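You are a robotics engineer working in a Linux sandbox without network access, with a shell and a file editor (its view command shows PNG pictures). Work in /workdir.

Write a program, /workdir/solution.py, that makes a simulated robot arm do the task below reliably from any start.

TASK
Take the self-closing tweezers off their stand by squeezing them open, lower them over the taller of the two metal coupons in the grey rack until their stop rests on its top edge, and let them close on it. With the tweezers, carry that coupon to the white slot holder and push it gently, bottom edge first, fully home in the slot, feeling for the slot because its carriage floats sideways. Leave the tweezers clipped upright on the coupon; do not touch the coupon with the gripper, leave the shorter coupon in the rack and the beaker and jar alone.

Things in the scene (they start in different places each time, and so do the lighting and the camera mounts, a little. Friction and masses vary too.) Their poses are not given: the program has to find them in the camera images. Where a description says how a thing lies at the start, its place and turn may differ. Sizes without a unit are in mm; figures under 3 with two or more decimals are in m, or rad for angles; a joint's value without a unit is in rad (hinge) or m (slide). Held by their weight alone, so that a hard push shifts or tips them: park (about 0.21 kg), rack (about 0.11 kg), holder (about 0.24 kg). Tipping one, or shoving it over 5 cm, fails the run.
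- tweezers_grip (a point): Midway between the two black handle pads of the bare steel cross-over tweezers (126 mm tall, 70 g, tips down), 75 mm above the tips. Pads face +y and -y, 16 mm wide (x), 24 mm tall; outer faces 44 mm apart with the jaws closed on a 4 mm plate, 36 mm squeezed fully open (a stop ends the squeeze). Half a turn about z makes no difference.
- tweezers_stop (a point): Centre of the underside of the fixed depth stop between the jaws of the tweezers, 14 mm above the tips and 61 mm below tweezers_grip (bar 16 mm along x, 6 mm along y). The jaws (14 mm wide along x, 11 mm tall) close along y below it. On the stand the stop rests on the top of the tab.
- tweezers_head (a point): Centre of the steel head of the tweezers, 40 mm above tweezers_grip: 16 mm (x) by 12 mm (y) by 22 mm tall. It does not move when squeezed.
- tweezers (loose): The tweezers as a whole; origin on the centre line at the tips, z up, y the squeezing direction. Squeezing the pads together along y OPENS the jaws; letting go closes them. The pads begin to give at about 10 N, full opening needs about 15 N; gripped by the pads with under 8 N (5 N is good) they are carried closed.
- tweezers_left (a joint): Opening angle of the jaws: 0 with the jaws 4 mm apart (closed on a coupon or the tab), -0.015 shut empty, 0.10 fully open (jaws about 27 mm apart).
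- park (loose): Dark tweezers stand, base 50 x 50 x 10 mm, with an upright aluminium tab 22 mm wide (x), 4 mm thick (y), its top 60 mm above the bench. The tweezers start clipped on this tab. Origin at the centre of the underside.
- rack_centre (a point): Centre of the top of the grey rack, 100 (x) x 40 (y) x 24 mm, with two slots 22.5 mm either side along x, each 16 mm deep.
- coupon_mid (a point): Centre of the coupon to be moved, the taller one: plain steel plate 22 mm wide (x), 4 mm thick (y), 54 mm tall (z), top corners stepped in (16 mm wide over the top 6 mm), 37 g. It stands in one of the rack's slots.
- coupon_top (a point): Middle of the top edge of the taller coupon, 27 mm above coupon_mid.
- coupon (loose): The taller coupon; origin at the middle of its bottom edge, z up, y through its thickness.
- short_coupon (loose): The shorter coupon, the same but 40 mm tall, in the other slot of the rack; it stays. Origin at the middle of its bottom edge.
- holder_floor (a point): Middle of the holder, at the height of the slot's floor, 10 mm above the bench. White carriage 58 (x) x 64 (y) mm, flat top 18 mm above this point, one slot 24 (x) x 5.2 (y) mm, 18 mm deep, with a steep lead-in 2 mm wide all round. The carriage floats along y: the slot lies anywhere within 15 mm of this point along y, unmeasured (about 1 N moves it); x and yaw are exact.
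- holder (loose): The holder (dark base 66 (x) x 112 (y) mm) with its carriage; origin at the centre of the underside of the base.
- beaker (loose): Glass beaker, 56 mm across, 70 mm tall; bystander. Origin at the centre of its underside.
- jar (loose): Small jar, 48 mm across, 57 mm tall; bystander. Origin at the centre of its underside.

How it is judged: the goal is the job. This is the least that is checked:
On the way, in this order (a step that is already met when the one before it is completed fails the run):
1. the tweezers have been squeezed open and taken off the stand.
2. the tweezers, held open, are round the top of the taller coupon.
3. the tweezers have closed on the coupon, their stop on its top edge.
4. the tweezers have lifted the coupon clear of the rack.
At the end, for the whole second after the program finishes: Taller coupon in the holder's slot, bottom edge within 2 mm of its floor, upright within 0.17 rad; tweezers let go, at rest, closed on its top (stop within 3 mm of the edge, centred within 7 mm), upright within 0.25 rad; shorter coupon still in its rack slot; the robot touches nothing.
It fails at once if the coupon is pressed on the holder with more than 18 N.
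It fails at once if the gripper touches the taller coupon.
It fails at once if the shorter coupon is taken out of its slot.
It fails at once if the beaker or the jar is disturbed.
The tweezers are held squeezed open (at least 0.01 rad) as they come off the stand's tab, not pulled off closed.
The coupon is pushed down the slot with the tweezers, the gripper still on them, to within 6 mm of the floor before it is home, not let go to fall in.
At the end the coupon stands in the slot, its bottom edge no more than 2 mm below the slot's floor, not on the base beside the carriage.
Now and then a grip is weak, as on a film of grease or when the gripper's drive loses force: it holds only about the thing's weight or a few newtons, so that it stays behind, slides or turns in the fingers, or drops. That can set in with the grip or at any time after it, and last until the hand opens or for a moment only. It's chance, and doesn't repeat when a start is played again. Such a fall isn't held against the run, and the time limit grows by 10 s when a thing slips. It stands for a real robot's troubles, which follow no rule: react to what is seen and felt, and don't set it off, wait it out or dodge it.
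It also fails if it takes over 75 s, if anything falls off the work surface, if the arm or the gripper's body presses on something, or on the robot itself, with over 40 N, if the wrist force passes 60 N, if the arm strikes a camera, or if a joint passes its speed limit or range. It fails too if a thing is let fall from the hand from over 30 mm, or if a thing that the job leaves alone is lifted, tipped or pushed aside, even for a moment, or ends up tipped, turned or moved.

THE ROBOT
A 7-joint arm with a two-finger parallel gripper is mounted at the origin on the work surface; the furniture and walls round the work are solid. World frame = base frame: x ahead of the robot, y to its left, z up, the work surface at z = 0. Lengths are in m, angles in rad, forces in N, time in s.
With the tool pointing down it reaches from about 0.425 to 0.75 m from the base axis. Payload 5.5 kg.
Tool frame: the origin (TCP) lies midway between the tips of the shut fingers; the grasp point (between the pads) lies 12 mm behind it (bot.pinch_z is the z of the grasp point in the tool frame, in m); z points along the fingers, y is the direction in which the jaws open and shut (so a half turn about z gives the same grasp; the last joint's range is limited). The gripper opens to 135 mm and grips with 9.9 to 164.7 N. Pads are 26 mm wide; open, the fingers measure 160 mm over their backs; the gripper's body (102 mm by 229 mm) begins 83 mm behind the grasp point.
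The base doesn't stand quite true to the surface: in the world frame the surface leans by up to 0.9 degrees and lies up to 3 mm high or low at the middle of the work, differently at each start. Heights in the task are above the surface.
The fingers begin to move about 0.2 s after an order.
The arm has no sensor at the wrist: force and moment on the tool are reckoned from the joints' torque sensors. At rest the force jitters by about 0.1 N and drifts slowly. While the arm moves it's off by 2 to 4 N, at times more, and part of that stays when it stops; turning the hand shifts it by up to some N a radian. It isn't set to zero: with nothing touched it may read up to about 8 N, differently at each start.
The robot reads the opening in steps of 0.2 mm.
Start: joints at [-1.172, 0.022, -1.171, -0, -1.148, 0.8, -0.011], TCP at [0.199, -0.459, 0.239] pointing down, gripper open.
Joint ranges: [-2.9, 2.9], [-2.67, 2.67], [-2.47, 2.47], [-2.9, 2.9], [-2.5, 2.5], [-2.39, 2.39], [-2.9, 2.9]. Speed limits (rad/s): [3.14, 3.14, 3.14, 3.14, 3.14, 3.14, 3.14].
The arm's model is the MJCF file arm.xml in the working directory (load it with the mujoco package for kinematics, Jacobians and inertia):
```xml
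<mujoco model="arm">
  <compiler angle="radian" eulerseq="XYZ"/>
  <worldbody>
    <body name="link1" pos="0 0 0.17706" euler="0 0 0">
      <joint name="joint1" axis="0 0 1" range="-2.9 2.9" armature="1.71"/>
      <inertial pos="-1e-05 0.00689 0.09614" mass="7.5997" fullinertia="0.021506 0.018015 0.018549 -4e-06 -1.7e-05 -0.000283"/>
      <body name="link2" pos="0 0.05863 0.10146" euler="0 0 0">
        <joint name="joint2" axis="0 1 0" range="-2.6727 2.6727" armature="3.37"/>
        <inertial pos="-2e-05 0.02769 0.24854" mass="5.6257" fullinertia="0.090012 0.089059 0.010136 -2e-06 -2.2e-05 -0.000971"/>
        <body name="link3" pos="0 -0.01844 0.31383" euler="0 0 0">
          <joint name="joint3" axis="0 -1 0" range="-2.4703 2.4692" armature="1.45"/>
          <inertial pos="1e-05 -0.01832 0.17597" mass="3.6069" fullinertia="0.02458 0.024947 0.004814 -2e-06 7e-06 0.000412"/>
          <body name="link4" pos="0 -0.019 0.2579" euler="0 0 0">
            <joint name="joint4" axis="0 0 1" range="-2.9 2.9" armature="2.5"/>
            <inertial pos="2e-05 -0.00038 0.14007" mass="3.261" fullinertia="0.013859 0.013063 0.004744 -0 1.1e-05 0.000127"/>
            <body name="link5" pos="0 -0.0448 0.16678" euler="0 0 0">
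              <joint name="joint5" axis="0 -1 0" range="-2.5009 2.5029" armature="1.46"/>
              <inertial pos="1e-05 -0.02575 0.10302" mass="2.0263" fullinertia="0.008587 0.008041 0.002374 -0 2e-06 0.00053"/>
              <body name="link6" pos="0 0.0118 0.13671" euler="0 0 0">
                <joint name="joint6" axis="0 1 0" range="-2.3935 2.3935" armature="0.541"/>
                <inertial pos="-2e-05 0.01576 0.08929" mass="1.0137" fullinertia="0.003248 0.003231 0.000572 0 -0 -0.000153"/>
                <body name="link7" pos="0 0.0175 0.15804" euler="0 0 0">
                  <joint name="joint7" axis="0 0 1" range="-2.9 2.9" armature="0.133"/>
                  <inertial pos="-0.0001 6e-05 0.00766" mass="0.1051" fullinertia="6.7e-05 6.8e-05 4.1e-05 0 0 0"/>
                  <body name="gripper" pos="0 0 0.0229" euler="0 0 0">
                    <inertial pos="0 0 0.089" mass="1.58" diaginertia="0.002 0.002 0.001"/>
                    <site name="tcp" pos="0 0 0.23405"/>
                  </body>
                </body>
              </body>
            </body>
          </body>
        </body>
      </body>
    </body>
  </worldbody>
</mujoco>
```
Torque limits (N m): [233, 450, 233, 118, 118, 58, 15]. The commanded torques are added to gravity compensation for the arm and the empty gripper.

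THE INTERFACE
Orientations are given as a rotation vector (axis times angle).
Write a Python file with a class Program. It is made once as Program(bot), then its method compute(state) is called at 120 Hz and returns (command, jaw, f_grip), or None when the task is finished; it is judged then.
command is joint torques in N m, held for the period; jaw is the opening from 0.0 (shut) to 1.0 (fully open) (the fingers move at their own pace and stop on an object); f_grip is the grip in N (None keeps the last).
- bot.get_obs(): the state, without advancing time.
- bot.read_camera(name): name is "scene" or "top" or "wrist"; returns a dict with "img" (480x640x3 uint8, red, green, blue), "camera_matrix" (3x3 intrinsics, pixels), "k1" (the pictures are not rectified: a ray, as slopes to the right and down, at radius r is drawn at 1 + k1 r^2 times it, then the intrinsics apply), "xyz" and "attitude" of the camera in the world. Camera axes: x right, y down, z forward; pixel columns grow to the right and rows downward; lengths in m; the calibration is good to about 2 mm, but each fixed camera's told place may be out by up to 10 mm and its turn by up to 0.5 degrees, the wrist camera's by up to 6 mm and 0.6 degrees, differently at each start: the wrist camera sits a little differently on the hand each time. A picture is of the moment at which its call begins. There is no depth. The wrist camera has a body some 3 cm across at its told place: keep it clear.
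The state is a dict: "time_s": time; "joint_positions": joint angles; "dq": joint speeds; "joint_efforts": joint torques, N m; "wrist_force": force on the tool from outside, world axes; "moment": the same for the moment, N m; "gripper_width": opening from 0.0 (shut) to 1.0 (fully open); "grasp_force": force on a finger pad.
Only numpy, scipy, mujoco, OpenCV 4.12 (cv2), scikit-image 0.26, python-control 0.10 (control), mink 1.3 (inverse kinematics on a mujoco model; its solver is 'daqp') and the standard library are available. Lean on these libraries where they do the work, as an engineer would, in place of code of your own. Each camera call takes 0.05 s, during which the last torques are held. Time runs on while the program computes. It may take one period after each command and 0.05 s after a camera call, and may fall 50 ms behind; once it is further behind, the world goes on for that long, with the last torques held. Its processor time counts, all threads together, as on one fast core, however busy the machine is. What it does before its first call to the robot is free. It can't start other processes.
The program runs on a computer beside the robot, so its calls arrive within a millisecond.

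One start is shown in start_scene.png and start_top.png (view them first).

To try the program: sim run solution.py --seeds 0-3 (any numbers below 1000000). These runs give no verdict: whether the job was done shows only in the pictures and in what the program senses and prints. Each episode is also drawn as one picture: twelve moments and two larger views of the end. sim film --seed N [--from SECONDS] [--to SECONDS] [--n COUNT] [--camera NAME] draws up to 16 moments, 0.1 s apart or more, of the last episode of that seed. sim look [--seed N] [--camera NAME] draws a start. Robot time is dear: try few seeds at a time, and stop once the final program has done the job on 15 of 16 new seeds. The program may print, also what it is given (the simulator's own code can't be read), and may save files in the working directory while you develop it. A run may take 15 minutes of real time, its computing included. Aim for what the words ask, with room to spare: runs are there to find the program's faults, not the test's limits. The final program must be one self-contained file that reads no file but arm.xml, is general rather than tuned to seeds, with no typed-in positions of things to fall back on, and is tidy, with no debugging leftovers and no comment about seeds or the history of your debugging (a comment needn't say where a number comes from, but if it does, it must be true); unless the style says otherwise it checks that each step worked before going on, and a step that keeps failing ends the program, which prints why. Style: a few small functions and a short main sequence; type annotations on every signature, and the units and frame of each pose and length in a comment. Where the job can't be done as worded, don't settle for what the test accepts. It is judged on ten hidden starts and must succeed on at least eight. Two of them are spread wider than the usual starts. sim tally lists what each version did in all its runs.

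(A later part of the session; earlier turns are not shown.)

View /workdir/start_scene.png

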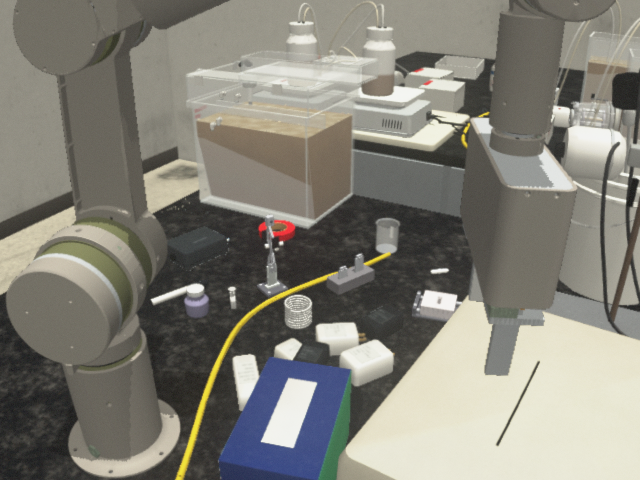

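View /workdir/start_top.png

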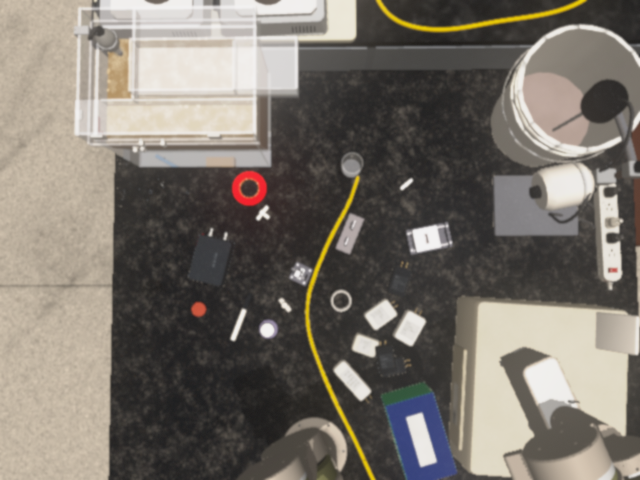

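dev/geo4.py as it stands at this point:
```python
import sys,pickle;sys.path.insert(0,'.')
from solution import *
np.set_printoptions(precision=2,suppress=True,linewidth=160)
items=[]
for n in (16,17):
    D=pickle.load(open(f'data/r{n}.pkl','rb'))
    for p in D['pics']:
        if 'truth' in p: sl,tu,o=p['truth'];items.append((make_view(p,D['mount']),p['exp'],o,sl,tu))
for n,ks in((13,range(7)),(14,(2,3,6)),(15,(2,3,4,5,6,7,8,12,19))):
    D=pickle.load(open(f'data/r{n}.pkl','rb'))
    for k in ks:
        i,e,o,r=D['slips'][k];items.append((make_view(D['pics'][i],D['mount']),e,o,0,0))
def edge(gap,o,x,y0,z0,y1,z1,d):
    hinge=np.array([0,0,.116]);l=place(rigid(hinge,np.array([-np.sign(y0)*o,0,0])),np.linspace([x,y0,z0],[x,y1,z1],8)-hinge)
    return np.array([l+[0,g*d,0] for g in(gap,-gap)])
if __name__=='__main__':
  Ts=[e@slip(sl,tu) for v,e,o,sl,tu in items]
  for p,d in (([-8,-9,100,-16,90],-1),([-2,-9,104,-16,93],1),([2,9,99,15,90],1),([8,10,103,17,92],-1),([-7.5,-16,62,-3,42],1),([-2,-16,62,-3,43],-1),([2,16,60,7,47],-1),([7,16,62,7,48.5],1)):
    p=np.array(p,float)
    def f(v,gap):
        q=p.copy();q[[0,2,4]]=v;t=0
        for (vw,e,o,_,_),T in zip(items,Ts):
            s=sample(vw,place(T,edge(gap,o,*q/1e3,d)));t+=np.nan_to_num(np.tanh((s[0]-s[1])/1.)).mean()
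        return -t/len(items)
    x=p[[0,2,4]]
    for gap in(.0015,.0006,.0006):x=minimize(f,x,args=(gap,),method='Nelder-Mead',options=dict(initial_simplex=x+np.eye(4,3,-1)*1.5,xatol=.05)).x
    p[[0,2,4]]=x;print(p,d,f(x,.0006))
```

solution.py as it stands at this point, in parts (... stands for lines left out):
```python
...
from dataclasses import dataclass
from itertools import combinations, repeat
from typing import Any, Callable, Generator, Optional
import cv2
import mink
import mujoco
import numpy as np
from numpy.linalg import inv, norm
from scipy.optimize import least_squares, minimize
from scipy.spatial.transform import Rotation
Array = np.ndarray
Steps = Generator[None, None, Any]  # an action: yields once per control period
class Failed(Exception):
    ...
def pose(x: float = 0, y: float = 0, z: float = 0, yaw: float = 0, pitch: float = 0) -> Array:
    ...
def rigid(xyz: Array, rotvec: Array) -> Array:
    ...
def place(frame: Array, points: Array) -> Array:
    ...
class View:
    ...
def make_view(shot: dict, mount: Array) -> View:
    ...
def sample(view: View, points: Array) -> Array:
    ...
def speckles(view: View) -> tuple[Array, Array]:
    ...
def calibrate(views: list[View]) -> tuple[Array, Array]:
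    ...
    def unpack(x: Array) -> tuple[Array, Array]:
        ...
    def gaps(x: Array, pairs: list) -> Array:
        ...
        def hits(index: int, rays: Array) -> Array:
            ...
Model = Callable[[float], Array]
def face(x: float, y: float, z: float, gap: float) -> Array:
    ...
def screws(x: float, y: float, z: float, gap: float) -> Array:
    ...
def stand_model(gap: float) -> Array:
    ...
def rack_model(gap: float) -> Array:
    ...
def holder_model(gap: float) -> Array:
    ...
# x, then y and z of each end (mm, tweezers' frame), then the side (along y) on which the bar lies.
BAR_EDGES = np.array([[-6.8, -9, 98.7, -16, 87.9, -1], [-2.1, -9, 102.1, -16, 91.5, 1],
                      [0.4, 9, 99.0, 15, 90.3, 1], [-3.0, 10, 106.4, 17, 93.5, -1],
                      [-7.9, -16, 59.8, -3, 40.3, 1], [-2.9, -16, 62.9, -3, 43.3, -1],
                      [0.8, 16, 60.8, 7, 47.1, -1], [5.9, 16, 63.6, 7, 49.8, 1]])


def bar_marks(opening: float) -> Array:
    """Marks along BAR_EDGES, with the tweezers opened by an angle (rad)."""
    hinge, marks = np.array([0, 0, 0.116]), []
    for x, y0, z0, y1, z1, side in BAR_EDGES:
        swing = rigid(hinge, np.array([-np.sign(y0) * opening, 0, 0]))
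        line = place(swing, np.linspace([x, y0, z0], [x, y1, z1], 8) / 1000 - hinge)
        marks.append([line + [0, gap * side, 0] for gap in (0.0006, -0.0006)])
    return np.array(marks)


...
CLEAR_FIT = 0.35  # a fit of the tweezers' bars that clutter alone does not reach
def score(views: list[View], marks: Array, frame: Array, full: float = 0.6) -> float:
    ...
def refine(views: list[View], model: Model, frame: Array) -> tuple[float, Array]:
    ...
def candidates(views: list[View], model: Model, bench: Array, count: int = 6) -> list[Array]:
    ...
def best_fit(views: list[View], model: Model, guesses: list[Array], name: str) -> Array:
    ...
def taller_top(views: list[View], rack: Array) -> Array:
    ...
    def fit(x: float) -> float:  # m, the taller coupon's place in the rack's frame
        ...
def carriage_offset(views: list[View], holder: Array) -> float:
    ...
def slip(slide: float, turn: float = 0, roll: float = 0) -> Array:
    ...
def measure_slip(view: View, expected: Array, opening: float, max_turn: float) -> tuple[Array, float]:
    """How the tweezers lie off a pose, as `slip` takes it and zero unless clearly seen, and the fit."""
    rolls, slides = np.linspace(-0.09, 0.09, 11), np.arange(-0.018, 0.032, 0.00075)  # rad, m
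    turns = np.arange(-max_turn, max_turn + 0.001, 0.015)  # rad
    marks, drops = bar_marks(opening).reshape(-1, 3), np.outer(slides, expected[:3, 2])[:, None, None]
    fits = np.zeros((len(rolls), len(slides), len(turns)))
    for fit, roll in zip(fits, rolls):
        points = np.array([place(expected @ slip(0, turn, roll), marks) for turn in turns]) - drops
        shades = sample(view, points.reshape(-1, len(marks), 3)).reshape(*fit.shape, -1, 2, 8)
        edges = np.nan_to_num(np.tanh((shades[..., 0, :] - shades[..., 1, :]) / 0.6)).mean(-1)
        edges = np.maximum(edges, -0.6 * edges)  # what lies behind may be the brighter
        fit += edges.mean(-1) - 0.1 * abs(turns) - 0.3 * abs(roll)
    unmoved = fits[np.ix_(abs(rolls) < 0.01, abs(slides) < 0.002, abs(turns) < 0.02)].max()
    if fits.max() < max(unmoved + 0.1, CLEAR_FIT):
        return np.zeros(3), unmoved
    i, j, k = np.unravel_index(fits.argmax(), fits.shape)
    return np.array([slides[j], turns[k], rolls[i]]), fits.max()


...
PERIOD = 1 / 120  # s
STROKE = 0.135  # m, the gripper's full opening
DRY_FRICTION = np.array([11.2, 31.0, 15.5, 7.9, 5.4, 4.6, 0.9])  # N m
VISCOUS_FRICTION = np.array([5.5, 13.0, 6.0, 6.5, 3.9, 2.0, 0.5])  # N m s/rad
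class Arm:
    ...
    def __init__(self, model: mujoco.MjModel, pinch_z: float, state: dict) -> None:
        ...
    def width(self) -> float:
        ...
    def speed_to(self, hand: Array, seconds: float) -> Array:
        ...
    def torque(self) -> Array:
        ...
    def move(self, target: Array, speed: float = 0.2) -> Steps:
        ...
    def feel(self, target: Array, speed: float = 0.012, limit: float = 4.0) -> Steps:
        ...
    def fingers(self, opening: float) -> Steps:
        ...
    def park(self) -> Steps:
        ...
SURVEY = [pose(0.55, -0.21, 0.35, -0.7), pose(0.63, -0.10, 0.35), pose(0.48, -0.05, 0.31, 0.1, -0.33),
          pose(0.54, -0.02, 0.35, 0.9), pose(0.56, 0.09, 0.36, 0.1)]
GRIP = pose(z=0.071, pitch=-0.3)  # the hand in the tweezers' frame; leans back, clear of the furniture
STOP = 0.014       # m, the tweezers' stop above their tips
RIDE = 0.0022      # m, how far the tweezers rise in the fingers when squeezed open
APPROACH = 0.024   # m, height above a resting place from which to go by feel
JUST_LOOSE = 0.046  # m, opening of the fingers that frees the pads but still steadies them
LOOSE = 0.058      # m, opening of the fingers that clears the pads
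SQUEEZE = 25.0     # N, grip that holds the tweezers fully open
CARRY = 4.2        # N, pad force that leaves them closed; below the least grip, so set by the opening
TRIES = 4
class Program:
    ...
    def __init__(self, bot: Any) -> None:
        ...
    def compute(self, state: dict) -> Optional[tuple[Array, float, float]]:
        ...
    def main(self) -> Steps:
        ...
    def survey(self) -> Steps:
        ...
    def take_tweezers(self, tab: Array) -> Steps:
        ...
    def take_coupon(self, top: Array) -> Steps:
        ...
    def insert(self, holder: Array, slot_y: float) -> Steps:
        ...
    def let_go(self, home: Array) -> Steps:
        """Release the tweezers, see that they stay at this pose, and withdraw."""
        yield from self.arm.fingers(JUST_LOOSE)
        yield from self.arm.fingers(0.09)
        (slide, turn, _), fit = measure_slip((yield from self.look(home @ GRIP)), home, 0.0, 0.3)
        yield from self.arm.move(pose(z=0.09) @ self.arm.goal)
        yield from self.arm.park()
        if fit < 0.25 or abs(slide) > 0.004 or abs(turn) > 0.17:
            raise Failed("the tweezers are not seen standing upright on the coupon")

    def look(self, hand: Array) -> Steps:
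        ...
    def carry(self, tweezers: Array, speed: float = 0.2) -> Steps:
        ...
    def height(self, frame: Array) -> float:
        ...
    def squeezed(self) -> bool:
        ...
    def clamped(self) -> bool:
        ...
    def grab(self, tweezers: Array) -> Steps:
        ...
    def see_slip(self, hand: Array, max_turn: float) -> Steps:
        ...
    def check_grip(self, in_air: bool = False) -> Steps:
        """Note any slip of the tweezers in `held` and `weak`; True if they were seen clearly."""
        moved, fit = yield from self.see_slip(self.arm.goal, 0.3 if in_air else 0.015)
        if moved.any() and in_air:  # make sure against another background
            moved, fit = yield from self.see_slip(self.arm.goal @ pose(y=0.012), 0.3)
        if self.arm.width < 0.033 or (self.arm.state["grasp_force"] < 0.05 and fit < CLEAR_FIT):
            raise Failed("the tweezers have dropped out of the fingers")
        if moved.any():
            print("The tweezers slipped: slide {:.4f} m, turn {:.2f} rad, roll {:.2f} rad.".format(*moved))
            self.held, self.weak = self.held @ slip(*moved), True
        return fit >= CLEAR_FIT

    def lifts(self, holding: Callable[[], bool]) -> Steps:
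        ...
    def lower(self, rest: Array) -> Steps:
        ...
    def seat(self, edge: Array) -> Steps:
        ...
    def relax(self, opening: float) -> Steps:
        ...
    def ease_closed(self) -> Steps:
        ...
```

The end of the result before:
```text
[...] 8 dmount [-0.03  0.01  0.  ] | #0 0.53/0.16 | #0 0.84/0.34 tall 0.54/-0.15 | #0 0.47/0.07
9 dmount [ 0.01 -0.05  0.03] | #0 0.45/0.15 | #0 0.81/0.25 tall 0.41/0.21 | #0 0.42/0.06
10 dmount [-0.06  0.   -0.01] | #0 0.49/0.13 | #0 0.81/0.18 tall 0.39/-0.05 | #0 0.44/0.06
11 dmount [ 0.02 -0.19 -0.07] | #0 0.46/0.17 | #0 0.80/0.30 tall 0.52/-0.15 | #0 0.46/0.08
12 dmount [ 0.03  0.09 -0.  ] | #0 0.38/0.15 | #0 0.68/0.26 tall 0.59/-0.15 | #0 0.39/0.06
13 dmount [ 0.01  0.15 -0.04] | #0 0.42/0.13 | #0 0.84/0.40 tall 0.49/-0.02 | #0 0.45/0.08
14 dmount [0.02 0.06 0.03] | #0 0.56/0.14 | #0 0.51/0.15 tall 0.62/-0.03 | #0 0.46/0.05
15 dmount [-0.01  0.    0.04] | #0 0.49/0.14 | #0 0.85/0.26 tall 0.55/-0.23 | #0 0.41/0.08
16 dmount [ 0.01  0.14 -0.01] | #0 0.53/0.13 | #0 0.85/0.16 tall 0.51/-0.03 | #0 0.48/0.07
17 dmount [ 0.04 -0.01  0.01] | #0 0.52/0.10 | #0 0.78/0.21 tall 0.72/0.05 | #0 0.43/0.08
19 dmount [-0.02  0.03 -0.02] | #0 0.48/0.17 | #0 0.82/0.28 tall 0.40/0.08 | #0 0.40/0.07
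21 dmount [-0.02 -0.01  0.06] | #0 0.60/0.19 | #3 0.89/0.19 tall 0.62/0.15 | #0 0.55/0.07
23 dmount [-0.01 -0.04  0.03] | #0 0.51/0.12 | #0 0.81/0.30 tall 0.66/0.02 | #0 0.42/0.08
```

```bash
cd /workdir; cat > dev/ov.py <<'E'
import sys,pickle;sys.path.insert(0,'.')
from solution import *
def px(v,P):
    l=place(inv(v.camera),P);s=l[...,:2]/l[...,2:];s=s*(1+v.k1*(s**2).sum(-1,keepdims=True));return s*v.matrix[0,0]+v.matrix[:2,2]
def tile(n,i):
    D=pickle.load(open(f'data/r{n}.pkl','rb'));_,e,o,r=[s for s in D['slips'] if s[0]==i][0];v=make_view(D['pics'][i],D['mount'])
    im=cv2.resize(D['pics'][i]['img'][190:390,300:430,::-1],None,fx=4.5,fy=4.5,interpolation=cv2.INTER_CUBIC);m,f=measure_slip(v,e,o,.3);print(m,f,measure_slip(v,e,o,.015))
    for T,c in((e,(0,0,255)),(e@slip(*m),(255,0,0))):
        for p in px(v,place(T,bar_marks(o).mean(1).reshape(-1,3))):cv2.circle(im,tuple(((p-[300,190]+.5)*4.5).astype(int).tolist()),2,c,-1)
    return im
cv2.imwrite('m.png',np.hstack([tile(*a) for a in eval(sys.argv[1])]))
E
python dev/ov.py "(24,18),(24,22),(25,23)"
```

View /workdir/m.png

```text
[0.00675 0.06    0.     ] 0.6452552499771118 (array([0.0075, 0.015 , 0.    ]), np.float64(0.5968642935752869))
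[0.00075 0.075   0.     ] 0.5957227277755737 (array([0.00225, 0.015  , 0.018  ]), np.float64(0.5598171478271485))
[0.02025 0.045   0.     ] 0.5636341886520385 (array([0.021, 0.015, 0.   ]), np.float64(0.5257685289382935))
```

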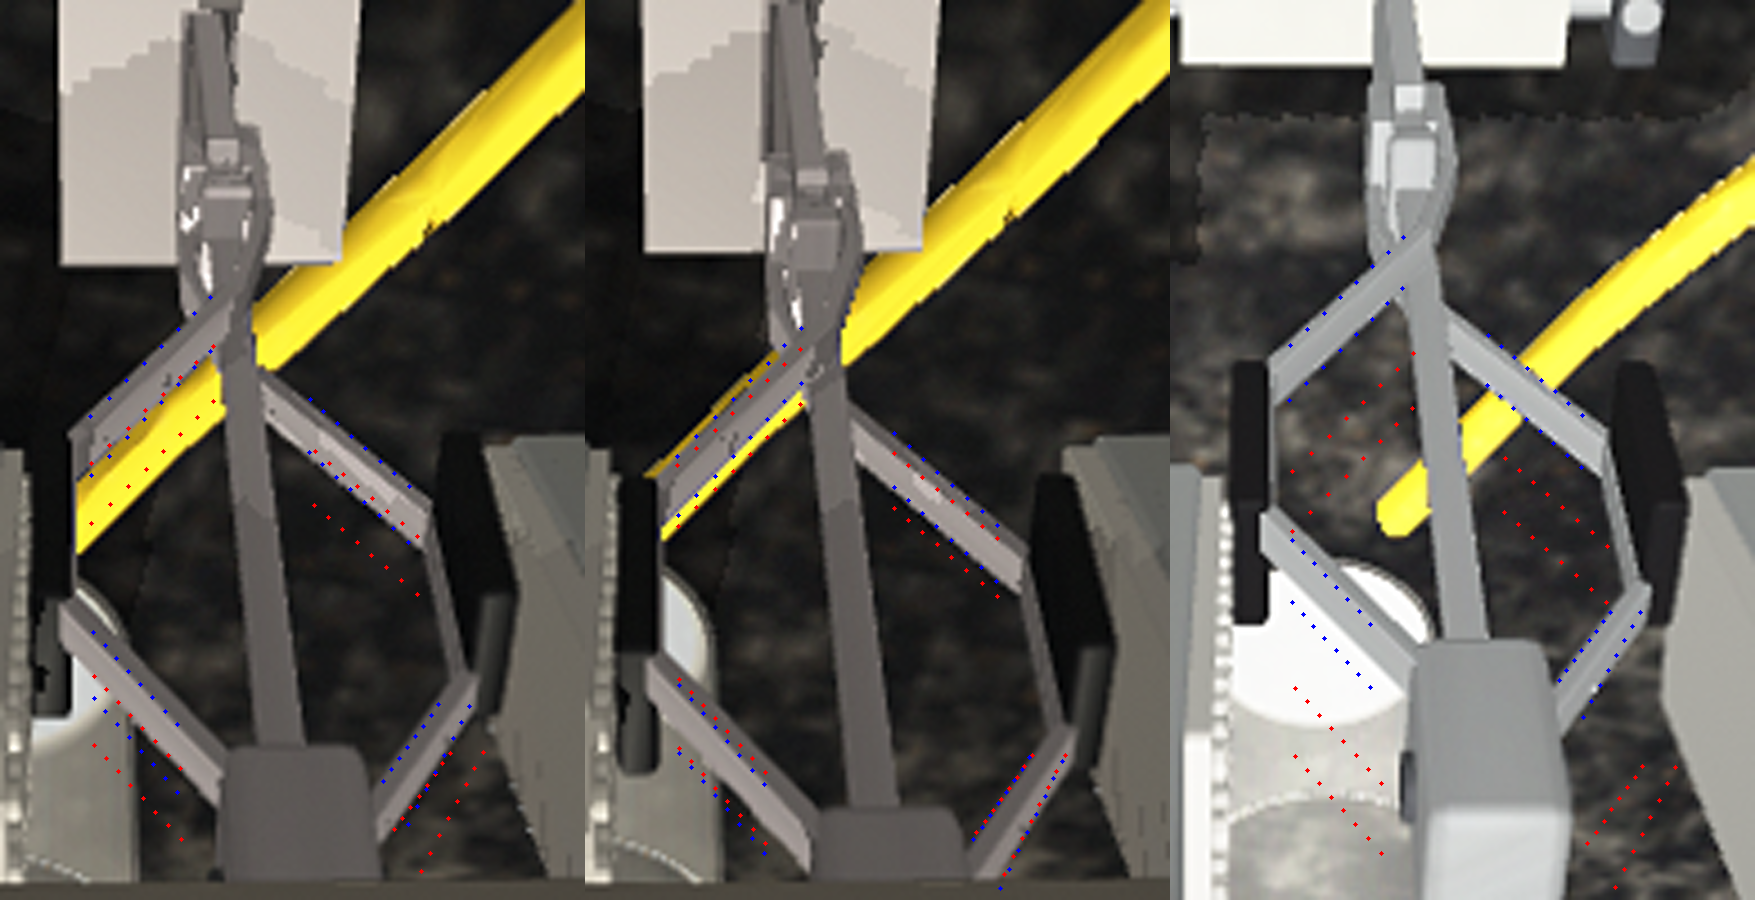

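```bash
cd /workdir; cat > dev/res.py <<'E'
import sys;sys.path.insert(0,'dev')
from geo4 import *
import matplotlib; matplotlib.use('Agg'); import matplotlib.pyplot as plt
fig,ax=plt.subplots(2,5,figsize=(20,11));ax=ax.ravel();ds=np.linspace(-.004,.004,65)
for k in range(8):
    im=[]
    for v,e,o,sl,tu in items:
        l=bar_marks(o)[k].mean(0);s=sample(v,place(e@slip(sl,tu),l[None]+np.outer(ds,[0,1,0])[:,None]));im.append(np.nanmean(s,1))
    ax[k].imshow(im,extent=[-4,4,len(items),0],aspect='auto',cmap='gray');ax[k].axvline(0,c='r');ax[k].set_title(str(BAR_EDGES[k]))
for a,x in((8,-.008),(9,-.007)):
    im=[np.nanmean(sample(v,place(e@slip(sl,tu),np.linspace([x,.002,.104],[x,.0045,.104],8)[None]+np.outer(ds,[0,0,1])[:,None])),1) for v,e,o,sl,tu in items]
    ax[a].imshow(im,extent=[-4,4,len(items),0],aspect='auto',cmap='gray');ax[a].axvline(0,c='r')
plt.tight_layout();plt.savefig('m.png',dpi=85)
E
python dev/res.py 2>/dev/null
```

View /workdir/m.png

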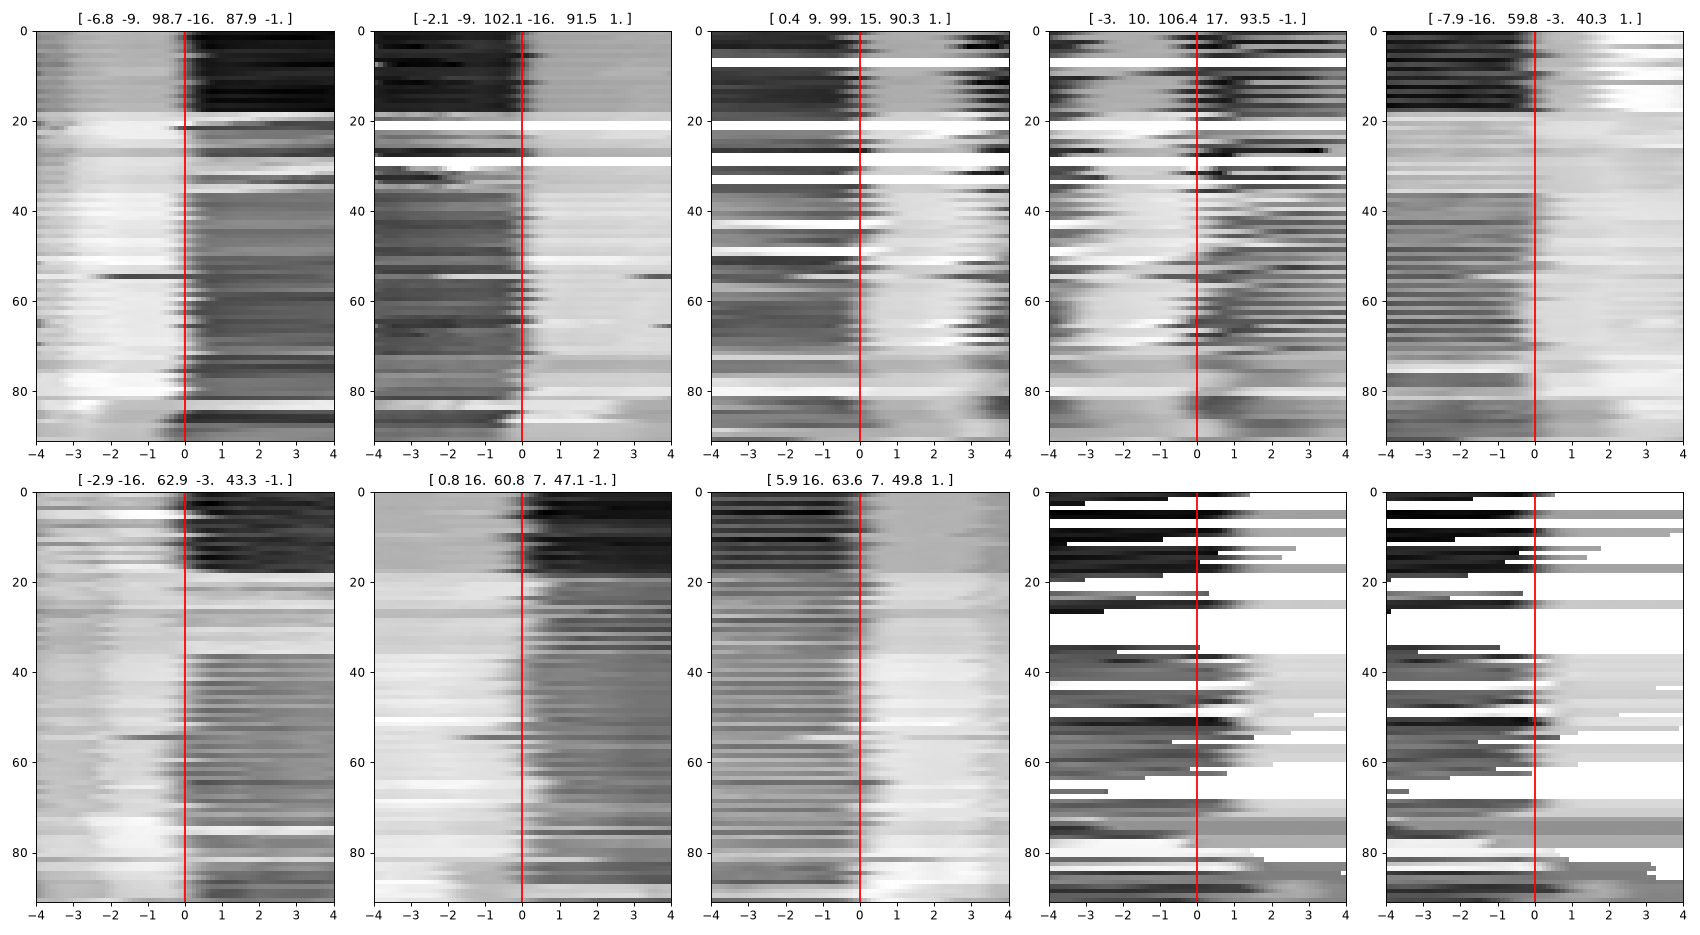

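```bash
cd /workdir; cp solution.py dev/sol_before.py; python - <<'E'
s=open('solution.py').read()
s=s.replace('''def bar_marks(opening: float) -> Array:
    """Marks along BAR_EDGES, with the tweezers opened by an angle (rad)."""''','''def tweezers_marks(opening: float) -> Array:
    """Marks with the tweezers opened by an angle (rad): head (1), lower bars (4), upper bars (3 times 4).

    The upper bars come in three sideways places, as a slight offset there would pass for a turn.
    """''')
s=s.replace('''        marks.append([line + [0, gap * side, 0] for gap in (0.0006, -0.0006)])
    return np.array(marks)
''','''        marks.append([line + [0, gap * side, 0] for gap in (0.0006, -0.0006)])
    head = [np.linspace([-0.007, 0.002, z], [-0.007, 0.0045, z], 8) for z in (0.105, 0.103)]
    return np.vstack([[head], marks[4:]] + [np.array(marks[:4]) + [0, y, 0] for y in (-0.0006, 0, 0.0006)])
''')
s=s.replace("bar_marks(opening).reshape","tweezers_marks(opening).reshape")
s=s.replace('''        fit += edges.mean(-1) - 0.1''','''        upper = edges[..., 5:].reshape(*fit.shape, 3, 4).sum(-1).max(-1)
        fit += (edges[..., :5].sum(-1) + upper) / 9 - 0.1''')
s=s.replace("np.linspace(-0.09, 0.09, 11)","np.linspace(-0.08, 0.08, 9)").replace("0.3 if in_air","0.24 if in_air").replace("pose(y=0.012), 0.3)","pose(y=0.012), 0.24)").replace("home, 0.0, 0.3)","home, 0.0, 0.24)")
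open('solution.py','w').write(s)
E
sed -i 's/,\.3)/,.24)/g' dev/ev3.py; OMP_NUM_THREADS=1 python -u dev/ev3.py
```

```text
20 [-5.52  0.19] [0. 0. 0.] false [0. 0. 0.] 0.27
21 [-5.52  0.19] [0. 0. 0.] false [0. 0. 0.] 0.26
23 [6.2  0.18] [6.75 0.12 0.02] false [0. 0. 0.] 0.43
30 [-4.17 -0.  ] [0. 0. 0.] false [0. 0. 0.] 0.28
31 [-4.17 -0.  ] [0. 0. 0.] false [0. 0. 0.] 0.18
26 [-7.82 -0.16] [0. 0. 0.] false [0. 0. 0.] 0.32
32 [-7.48 -0.1 ] [0. 0. 0.] false [0. 0. 0.] 0.31
27 [-7.82 -0.16] [0. 0. 0.] false [0. 0. 0.] 0.2
33 [-7.48 -0.1 ] [0. 0. 0.] false [0. 0. 0.] 0.17
28 [-6.7   0.09] [0. 0. 0.] false [0. 0. 0.] 0.28
29 [-6.7   0.09] [0. 0. 0.] false [0. 0. 0.] 0.21
54 [-2.55 -0.  ] [ 0.   -0.07 -0.04] false [ 2.25 -0.07 -0.04] 0.49
55 [-2.55 -0.  ] [0. 0. 0.] false [0. 0. 0.] 0.55
81 [0. 0.] [0.75 0.   0.06] false [0.75 0.   0.06] 0.56

  15 7 t=15.1 [4.5  0.08 0.04] 0.59
  18 8 t=18.0 [-6.  0.  0.] 0.49
  18 11 t=22.1 [3. 0. 0.] 0.72
  18 13 t=27.5 [0.75 0.   0.06] 0.56
  19 10 t=25.2 [ 8.25 -0.09  0.  ] 0.66
  20 8 t=18.3 [-6.  0.  0.] 0.49
  20 12 t=23.1 [3. 0. 0.] 0.72
  20 14 t=27.1 [ 0.75 -0.01  0.08] 0.64
  20 18 t=33.5 [6. 0. 0.] 0.73
  20 19 t=34.7 [-6.  0.  0.] 0.70
  21 7 t=16.1 [2.25 0.   0.  ] 0.81
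  21 14 t=25.8 [0.   0.02 0.06] 0.55
  24 7 t=16.8 [2.25 0.   0.  ] 0.80
  24 12 t=23.6 [2.25 0.02 0.  ] 0.56
  24 13 t=25.8 [2.25 0.   0.  ] 0.66
  24 14 t=27.8 [ 1.5  -0.03 -0.04] 0.55
  24 18 t=34.2 [8.25 0.02 0.  ] 0.77
  24 19 t=35.5 [-3.75  0.02  0.  ] 0.67
  24 23 t=42.0 [ 0.75 -0.06  0.02] 0.64
  25 8 t=17.9 [-6.   -0.01  0.  ] 0.37
  25 12 t=23.2 [3. 0. 0.] 0.62
  25 14 t=27.6 [ 0.75 -0.03 -0.06] 0.49
  25 18 t=34.3 [8.25 0.02 0.  ] 0.74
  25 19 t=35.6 [-3.    0.03  0.  ] 0.76
  25 20 t=37.5 [3.   0.03 0.  ] 0.54
  25 23 t=43.3 [21.75  0.    0.  ] 0.60
  25 37 t=57.6 [ 0.75 -0.03  0.  ] 0.74
```

```bash
cd /workdir; cat solution.py dev/logger.py dev/faultA.py > dev/fa.py; sim run dev/fa.py --seeds 25-27 | grep -v drawn; sed -n '/^# -* the job/,$p' solution.py; wc -l solution.py; awk 'length>115' solution.py
```

```text
seed 25: ran (47.74 s, 2.24 s of it while the program computed)
  peaks (forces smoothed over 0.04 s; joint_speed as a share of its limit): {'wrist_N': 5.61, 'joint_speed': 0.62}
  printed:
    t=14.8 INJECT nosqueeze
    t=16.5 INJECT lift
    The tweezers slipped: slide 0.0023 m, turn 0.00 rad, roll 0.00 rad.
    t=17.9 lower True -0.43 F 1.89
    The grip is weak: taking a fresh one.
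    t=20.3 lower True -0.35 F 24.95
    t=21.3 INJECT transit
    t=25.1 lower True 1.87 F 7.52
    The grip is weak: taking a fresh one.
    The tweezers slipped: slide 0.0000 m, turn 0.00 rad, roll 0.06 rad.
    t=28.9 lower True -0.93 F 24.89
    The grip is weak: taking a fresh one.
    t=31.6 lower True 0.15 F 24.88
    t=32.7 INJECT behind
    The tweezers slipped: slide 0.0060 m, turn 0.00 rad, roll -0.02 rad.
    The tweezers slipped: slide -0.0060 m, turn -0.01 rad, roll 0.00 rad.
    t=34.2 lower True 0.01 F 0.38
    The grip is weak: taking a fresh one.
    t=36.6 lower True 0.15 F 24.91
    The tweezers slipped: slide 0.0135 m, turn 0.02 rad, roll 0.00 rad.
    t=43.7 lower True -0.52 F 3.7
    Done: the coupon is home, with the tweezers standing on it.
    saved r28 slipfits [0.8  0.61 0.61 0.51 0.6  0.52 0.57 0.74 0.72 0.56 0.7  0.81 0.8  0.64]
seed 26: ran (43.63 s, 2.27 s of it while the program computed)
  peaks (forces smoothed over 0.04 s; joint_speed as a share of its limit): {'wrist_N': 6.22, 'joint_speed': 0.54}
  printed:
    t=14.3 INJECT nosqueeze
    t=16.0 INJECT lift
    The tweezers slipped: slide -0.0060 m, turn -0.01 rad, roll 0.00 rad.
    t=18.2 lower True 0.01 F 1.13
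    The grip is weak: taking a fresh one.
    t=20.7 lower True 0.34 F 24.91
    t=21.8 INJECT transit
    The tweezers slipped: slide 0.0023 m, turn 0.02 rad, roll 0.00 rad.
    t=25.9 lower True 0.38 F 7.21
    The grip is weak: taking a fresh one.
    The tweezers slipped: slide -0.0015 m, turn -0.01 rad, roll -0.06 rad.
    t=29.8 lower True 0.47 F 24.91
    The grip is weak: taking a fresh one.
    t=32.5 lower True 0.24 F 24.88
    t=33.6 INJECT behind
    The tweezers slipped: slide 0.0038 m, turn -0.01 rad, roll 0.00 rad.
    The tweezers slipped: slide -0.0067 m, turn -0.01 rad, roll 0.00 rad.
    t=35.2 lower True 0.76 F 0.0
    The grip is weak: taking a fresh one.
    t=37.7 lower True 0.15 F 24.9
    Stopped: the tweezers have dropped out of the fingers.
    saved r27 slipfits [0.53 0.37 0.51 0.47 0.62 0.6  0.38 0.46 0.8  0.53 0.48 0.6  0.08]
seed 27: ran (33.83 s, 1.93 s of it while the program computed)
  peaks (forces smoothed over 0.04 s; joint_speed as a share of its limit): {'wrist_N': 3.9, 'joint_speed': 0.54}
  printed:
    t=14.1 INJECT nosqueeze
    t=15.9 INJECT lift
    The tweezers slipped: slide 0.0023 m, turn 0.00 rad, roll 0.00 rad.
    t=17.2 lower True -0.04 F 1.56
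    The grip is weak: taking a fresh one.
    t=19.6 lower True 0.05 F 24.89
    t=20.6 INJECT transit
    The tweezers slipped: slide 0.0030 m, turn 0.00 rad, roll 0.00 rad.
    t=25.0 lower True -0.72 F 7.34
    The grip is weak: taking a fresh one.
    t=29.2 lower True -6.0 F 24.93
    The grip is weak: taking a fresh one.
    The tweezers slipped: slide 0.0083 m, turn -0.01 rad, roll 0.00 rad.
    Stopped: the tweezers met nothing where they should have come to rest.
    saved r26 slipfits [0.87 0.72 0.72 0.52 0.58 0.25 0.33 0.48 0.54]
3 run
# ---------------------------------------------------------------- the job

# Hand poses for the first pictures: turned and tilted, so that they also calibrate the camera.
SURVEY = [pose(0.55, -0.21, 0.35, -0.7), pose(0.63, -0.10, 0.35), pose(0.48, -0.05, 0.31, 0.1, -0.33),
          pose(0.54, -0.02, 0.35, 0.9), pose(0.56, 0.09, 0.36, 0.1)]
GRIP = pose(z=0.071, pitch=-0.3)  # the hand in the tweezers' frame; leans back, clear of the furniture
STOP = 0.014       # m, the tweezers' stop above their tips
RIDE = 0.0022      # m, how far the tweezers rise in the fingers when squeezed open
APPROACH = 0.024   # m, height above a resting place from which to go by feel
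JUST_LOOSE = 0.046  # m, opening of the fingers that frees the pads but still steadies them
LOOSE = 0.058      # m, opening of the fingers that clears the pads
SQUEEZE = 25.0     # N, grip that holds the tweezers fully open
CARRY = 4.2        # N, pad force that leaves them closed; below the least grip, so set by the opening
TRIES = 4


class Program:
    """Runs `main`, one step per control period."""

    def __init__(self, bot: Any) -> None:
        self.bot, self.steps = bot, self.main()
        self.model = mujoco.MjModel.from_xml_path("arm.xml")
        self.model.opt.gravity[:] = 0  # the robot adds gravity compensation itself
        self.arm: Optional[Arm] = None
        self.mount = np.eye(4)  # true camera pose in the told camera's frame
        self.held = inv(GRIP)   # the tweezers' pose in the hand's frame
        self.weak = False       # whether the present grip has given way

    def compute(self, state: dict) -> Optional[tuple[Array, float, float]]:
        self.arm = self.arm or Arm(self.model, self.bot.pinch_z, state)
        self.arm.state = state
        try:
            next(self.steps)
        except StopIteration:
            return None
        except Failed as reason:
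            print(f"Stopped: {reason}.")
            return None
        return self.arm.torque(), self.arm.opening / STROKE, SQUEEZE

    def main(self) -> Steps:
        tab, coupon, holder, slot_y = yield from self.survey()
        yield from self.take_tweezers(tab)
        yield from self.take_coupon(coupon)
        home = yield from self.insert(holder, slot_y)
        yield from self.let_go(home)
        print("Done: the coupon is home, with the tweezers standing on it.")

    def survey(self) -> Steps:
        """Returns the poses of the tab's top, the coupon's top and the holder, and the slot's y (m) in it."""
        yield from self.arm.move(pose(z=0.07) @ self.arm.goal)
        views = []
        for spot in SURVEY:
            views.append((yield from self.look(spot)))
        self.mount, bench = calibrate(views)
        for view in views:
            view.camera = view.camera @ self.mount
        things = {"holder": holder_model, "rack": rack_model, "tweezers' stand": stand_model}
        rough = [best_fit(views, model, candidates(views, model, bench), name) for name, model in things.items()]
        for frame in (rough[0], rough[2]):
            views.append((yield from self.look(frame @ pose(z=0.23))))
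        holder, rack, stand = (best_fit(views, model, [guess], name)
                               for (name, model), guess in zip(things.items(), rough))
        return stand @ pose(z=0.060), taller_top(views, rack), holder, carriage_offset(views, holder)

    def take_tweezers(self, tab: Array) -> Steps:
        """Squeeze the tweezers open and lift them off the tab, whose top is at this pose."""
        yield from self.grab(tab @ pose(z=-STOP))
        for _ in range(TRIES):
            if (yield from self.lifts(self.squeezed)):
                yield from self.carry(tab @ pose(z=0.030))
                return
            yield from self.seat(tab)
        raise Failed("the tweezers will not come off their stand")

    def take_coupon(self, top: Array) -> Steps:
        """Close the tweezers on the coupon, whose top is at this pose, and lift it out."""
        yield from self.carry(top @ pose(z=0.028))
        yield from self.check_grip(in_air=True)
        for _ in range(TRIES):
            yield from self.seat(top)
            yield from self.ease_closed()
            if (yield from self.lifts(self.clamped)):
                yield from self.carry(top @ pose(z=0.070 - STOP), 0.07)  # its bottom above the beaker's rim
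                return
        raise Failed("the coupon will not come out of the rack")

    def insert(self, holder: Array, slot_y: float) -> Steps:
        """Feel for the slot, starting where it was seen; returns the tweezers' pose with the coupon home."""
        floor = holder @ pose(z=0.010 + 0.054 - STOP)
        yield from self.carry(floor @ pose(y=slot_y, z=0.068), 0.15)
        yield from self.check_grip(in_air=True)
        if self.arm.state["grasp_force"] > CARRY + 3:  # empty jaws spring the pads against the fingers
            raise Failed("the coupon has left the tweezers")
        spots = [(x, slot_y + y) for x in (0, -0.0035, 0.0035) for y in np.arange(-8, 9) * 0.004]  # m, holder frame
        spots = sorted((s for s in spots if abs(s[1]) < 0.019), key=lambda s: np.hypot(s[0], s[1] - slot_y))
        for x, y in spots[:1] + spots:
            home = floor @ pose(x, y)
            if (yield from self.lower(home)):
                return home
            yield from self.carry(home @ pose(z=APPROACH))
        raise Failed("the coupon finds no slot in the holder")

    def let_go(self, home: Array) -> Steps:
        """Release the tweezers, see that they stay at this pose, and withdraw."""
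        yield from self.arm.fingers(JUST_LOOSE)
        yield from self.arm.fingers(0.09)
        (slide, turn, _), fit = measure_slip((yield from self.look(home @ GRIP)), home, 0.0, 0.24)
        yield from self.arm.move(pose(z=0.09) @ self.arm.goal)
        yield from self.arm.park()
        if fit < 0.25 or abs(slide) > 0.004 or abs(turn) > 0.17:
            raise Failed("the tweezers are not seen standing upright on the coupon")

    def look(self, hand: Array) -> Steps:
        """Go to a pose, come to rest and return a view."""
        if hand is not self.arm.goal:
            yield from self.arm.move(hand)
        yield from self.arm.park()
        return make_view(self.bot.read_camera("wrist"), self.mount)

    def carry(self, tweezers: Array, speed: float = 0.2) -> Steps:
        """Bring the held tweezers to a pose at a mean speed (m/s)."""
        yield from self.arm.move(tweezers @ inv(self.held), speed)

    def height(self, frame: Array) -> float:
        """Height (m) of the held tweezers' tips in a frame."""
        return (inv(frame) @ self.arm.goal @ self.held)[2, 3]

    def squeezed(self) -> bool:
        """Whether the fingers hold the tweezers fully open."""
        return 0.034 < self.arm.width < 0.038 and self.arm.state["grasp_force"] > 0.6 * SQUEEZE

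    def clamped(self) -> bool:
        """Whether the fingers hold the tweezers lightly, closed on something."""
        return abs(self.arm.state["grasp_force"] - CARRY) < 2

    def grab(self, tweezers: Array) -> Steps:
        """Take a fresh grip on the tweezers standing at a pose, and squeeze them open."""
        for _ in range(TRIES):
            yield from self.arm.fingers(LOOSE)
            yield from self.arm.move(tweezers @ GRIP)
            yield from self.arm.fingers(0.0)
            if self.squeezed():
                self.held, self.weak = inv(GRIP) @ slip(-RIDE), False
                return
        raise Failed("the tweezers cannot be squeezed open")

    def see_slip(self, hand: Array, max_turn: float) -> Steps:
        """Look at the held tweezers from a hand pose; returns what `measure_slip` does."""
        view = yield from self.look(hand)
        opening = np.clip((0.044 - self.arm.width) / 0.08, -0.015, 0.1)  # rad
        return measure_slip(view, hand @ self.held, opening, max_turn)

    def check_grip(self, in_air: bool = False) -> Steps:
        """Note any slip of the tweezers in `held` and `weak`; True if they were seen clearly."""
        moved, fit = yield from self.see_slip(self.arm.goal, 0.24 if in_air else 0.015)
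        if moved.any() and in_air:  # make sure against another background
            moved, fit = yield from self.see_slip(self.arm.goal @ pose(y=0.012), 0.24)
        if self.arm.width < 0.033 or (self.arm.state["grasp_force"] < 0.05 and fit < CLEAR_FIT):
            raise Failed("the tweezers have dropped out of the fingers")
        if moved.any():
            print("The tweezers slipped: slide {:.4f} m, turn {:.2f} rad, roll {:.2f} rad.".format(*moved))
            self.held, self.weak = self.held @ slip(*moved), True
        return fit >= CLEAR_FIT

    def lifts(self, holding: Callable[[], bool]) -> Steps:
        """Rise 10 mm, stopping at once if `holding` fails; True if the tweezers came along."""
        for _ in self.arm.move(pose(z=0.010) @ self.arm.goal, 0.025):
            if not holding():
                break
            yield
        yield from self.check_grip()
        self.weak |= not holding()
        return not self.weak

    def lower(self, rest: Array) -> Steps:
        """Lower the tweezers gently until they rest at a pose; False if something stops them higher."""
        yield from self.carry(rest @ pose(z=np.clip(self.height(rest) + 0.003, 0.003, APPROACH)), 0.08)
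        felt = yield from self.arm.feel(rest @ pose(z=-0.006) @ inv(self.held))
        self.weak |= not felt  # in a weak grip they slide up instead of being felt
        if not felt or abs(self.height(rest)) > 0.0015:
            seen = yield from self.check_grip()
            if seen and not felt and self.height(rest) < -0.0045:
                raise Failed("the tweezers met nothing where they should have come to rest")
        return self.height(rest) < 0.003

    def seat(self, edge: Array) -> Steps:
        """Rest the open tweezers' stop on the edge at this pose; renew the grip if it has given way."""
        for _ in range(TRIES):
            shut = not self.squeezed() and self.height(edge) > 0  # only their tips can rest on it then
            rest = edge @ pose(z=0 if shut else -STOP)
            arrived = (yield from self.lower(rest)) or (yield from self.lower(rest))
            if arrived and self.squeezed() and not self.weak:
                return
            print("The grip is weak: taking a fresh one.")
            yield from self.relax(JUST_LOOSE)
            yield from self.grab(edge if self.height(edge) > -0.003 else rest)
            yield from self.check_grip()
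            self.weak = abs((GRIP @ self.held)[2, 1]) > 0.03  # rad; a fresh grip will do unless it is rolled
        raise Failed("the tweezers cannot be seated, held open, on the edge")

    def relax(self, opening: float) -> Steps:
        """Open the fingers a little (m), leaving room for the resting tweezers to sink as they close."""
        if self.squeezed():
            yield from self.arm.move(pose(z=RIDE) @ self.arm.goal)
            self.held = self.held @ slip(RIDE)
        yield from self.arm.fingers(opening)

    def ease_closed(self) -> Steps:
        """Ease the squeeze until the jaws have closed and the pads are held with the force CARRY."""
        yield from self.relax(self.arm.width + 0.0076)  # m, just short of the pads' full width
        for _ in range(10):
            excess = self.arm.state["grasp_force"] - CARRY
            if abs(excess) < 0.7:
                return
            yield from self.arm.fingers(self.arm.opening + excess / 27e3)  # N/m, stiffness of the grip
        self.weak = True
576 solution.py
        spots = [(x, slot_y + y) for x in (0, -0.0035, 0.0035) for y in np.arange(-8, 9) * 0.004]  # m, holder frame
```

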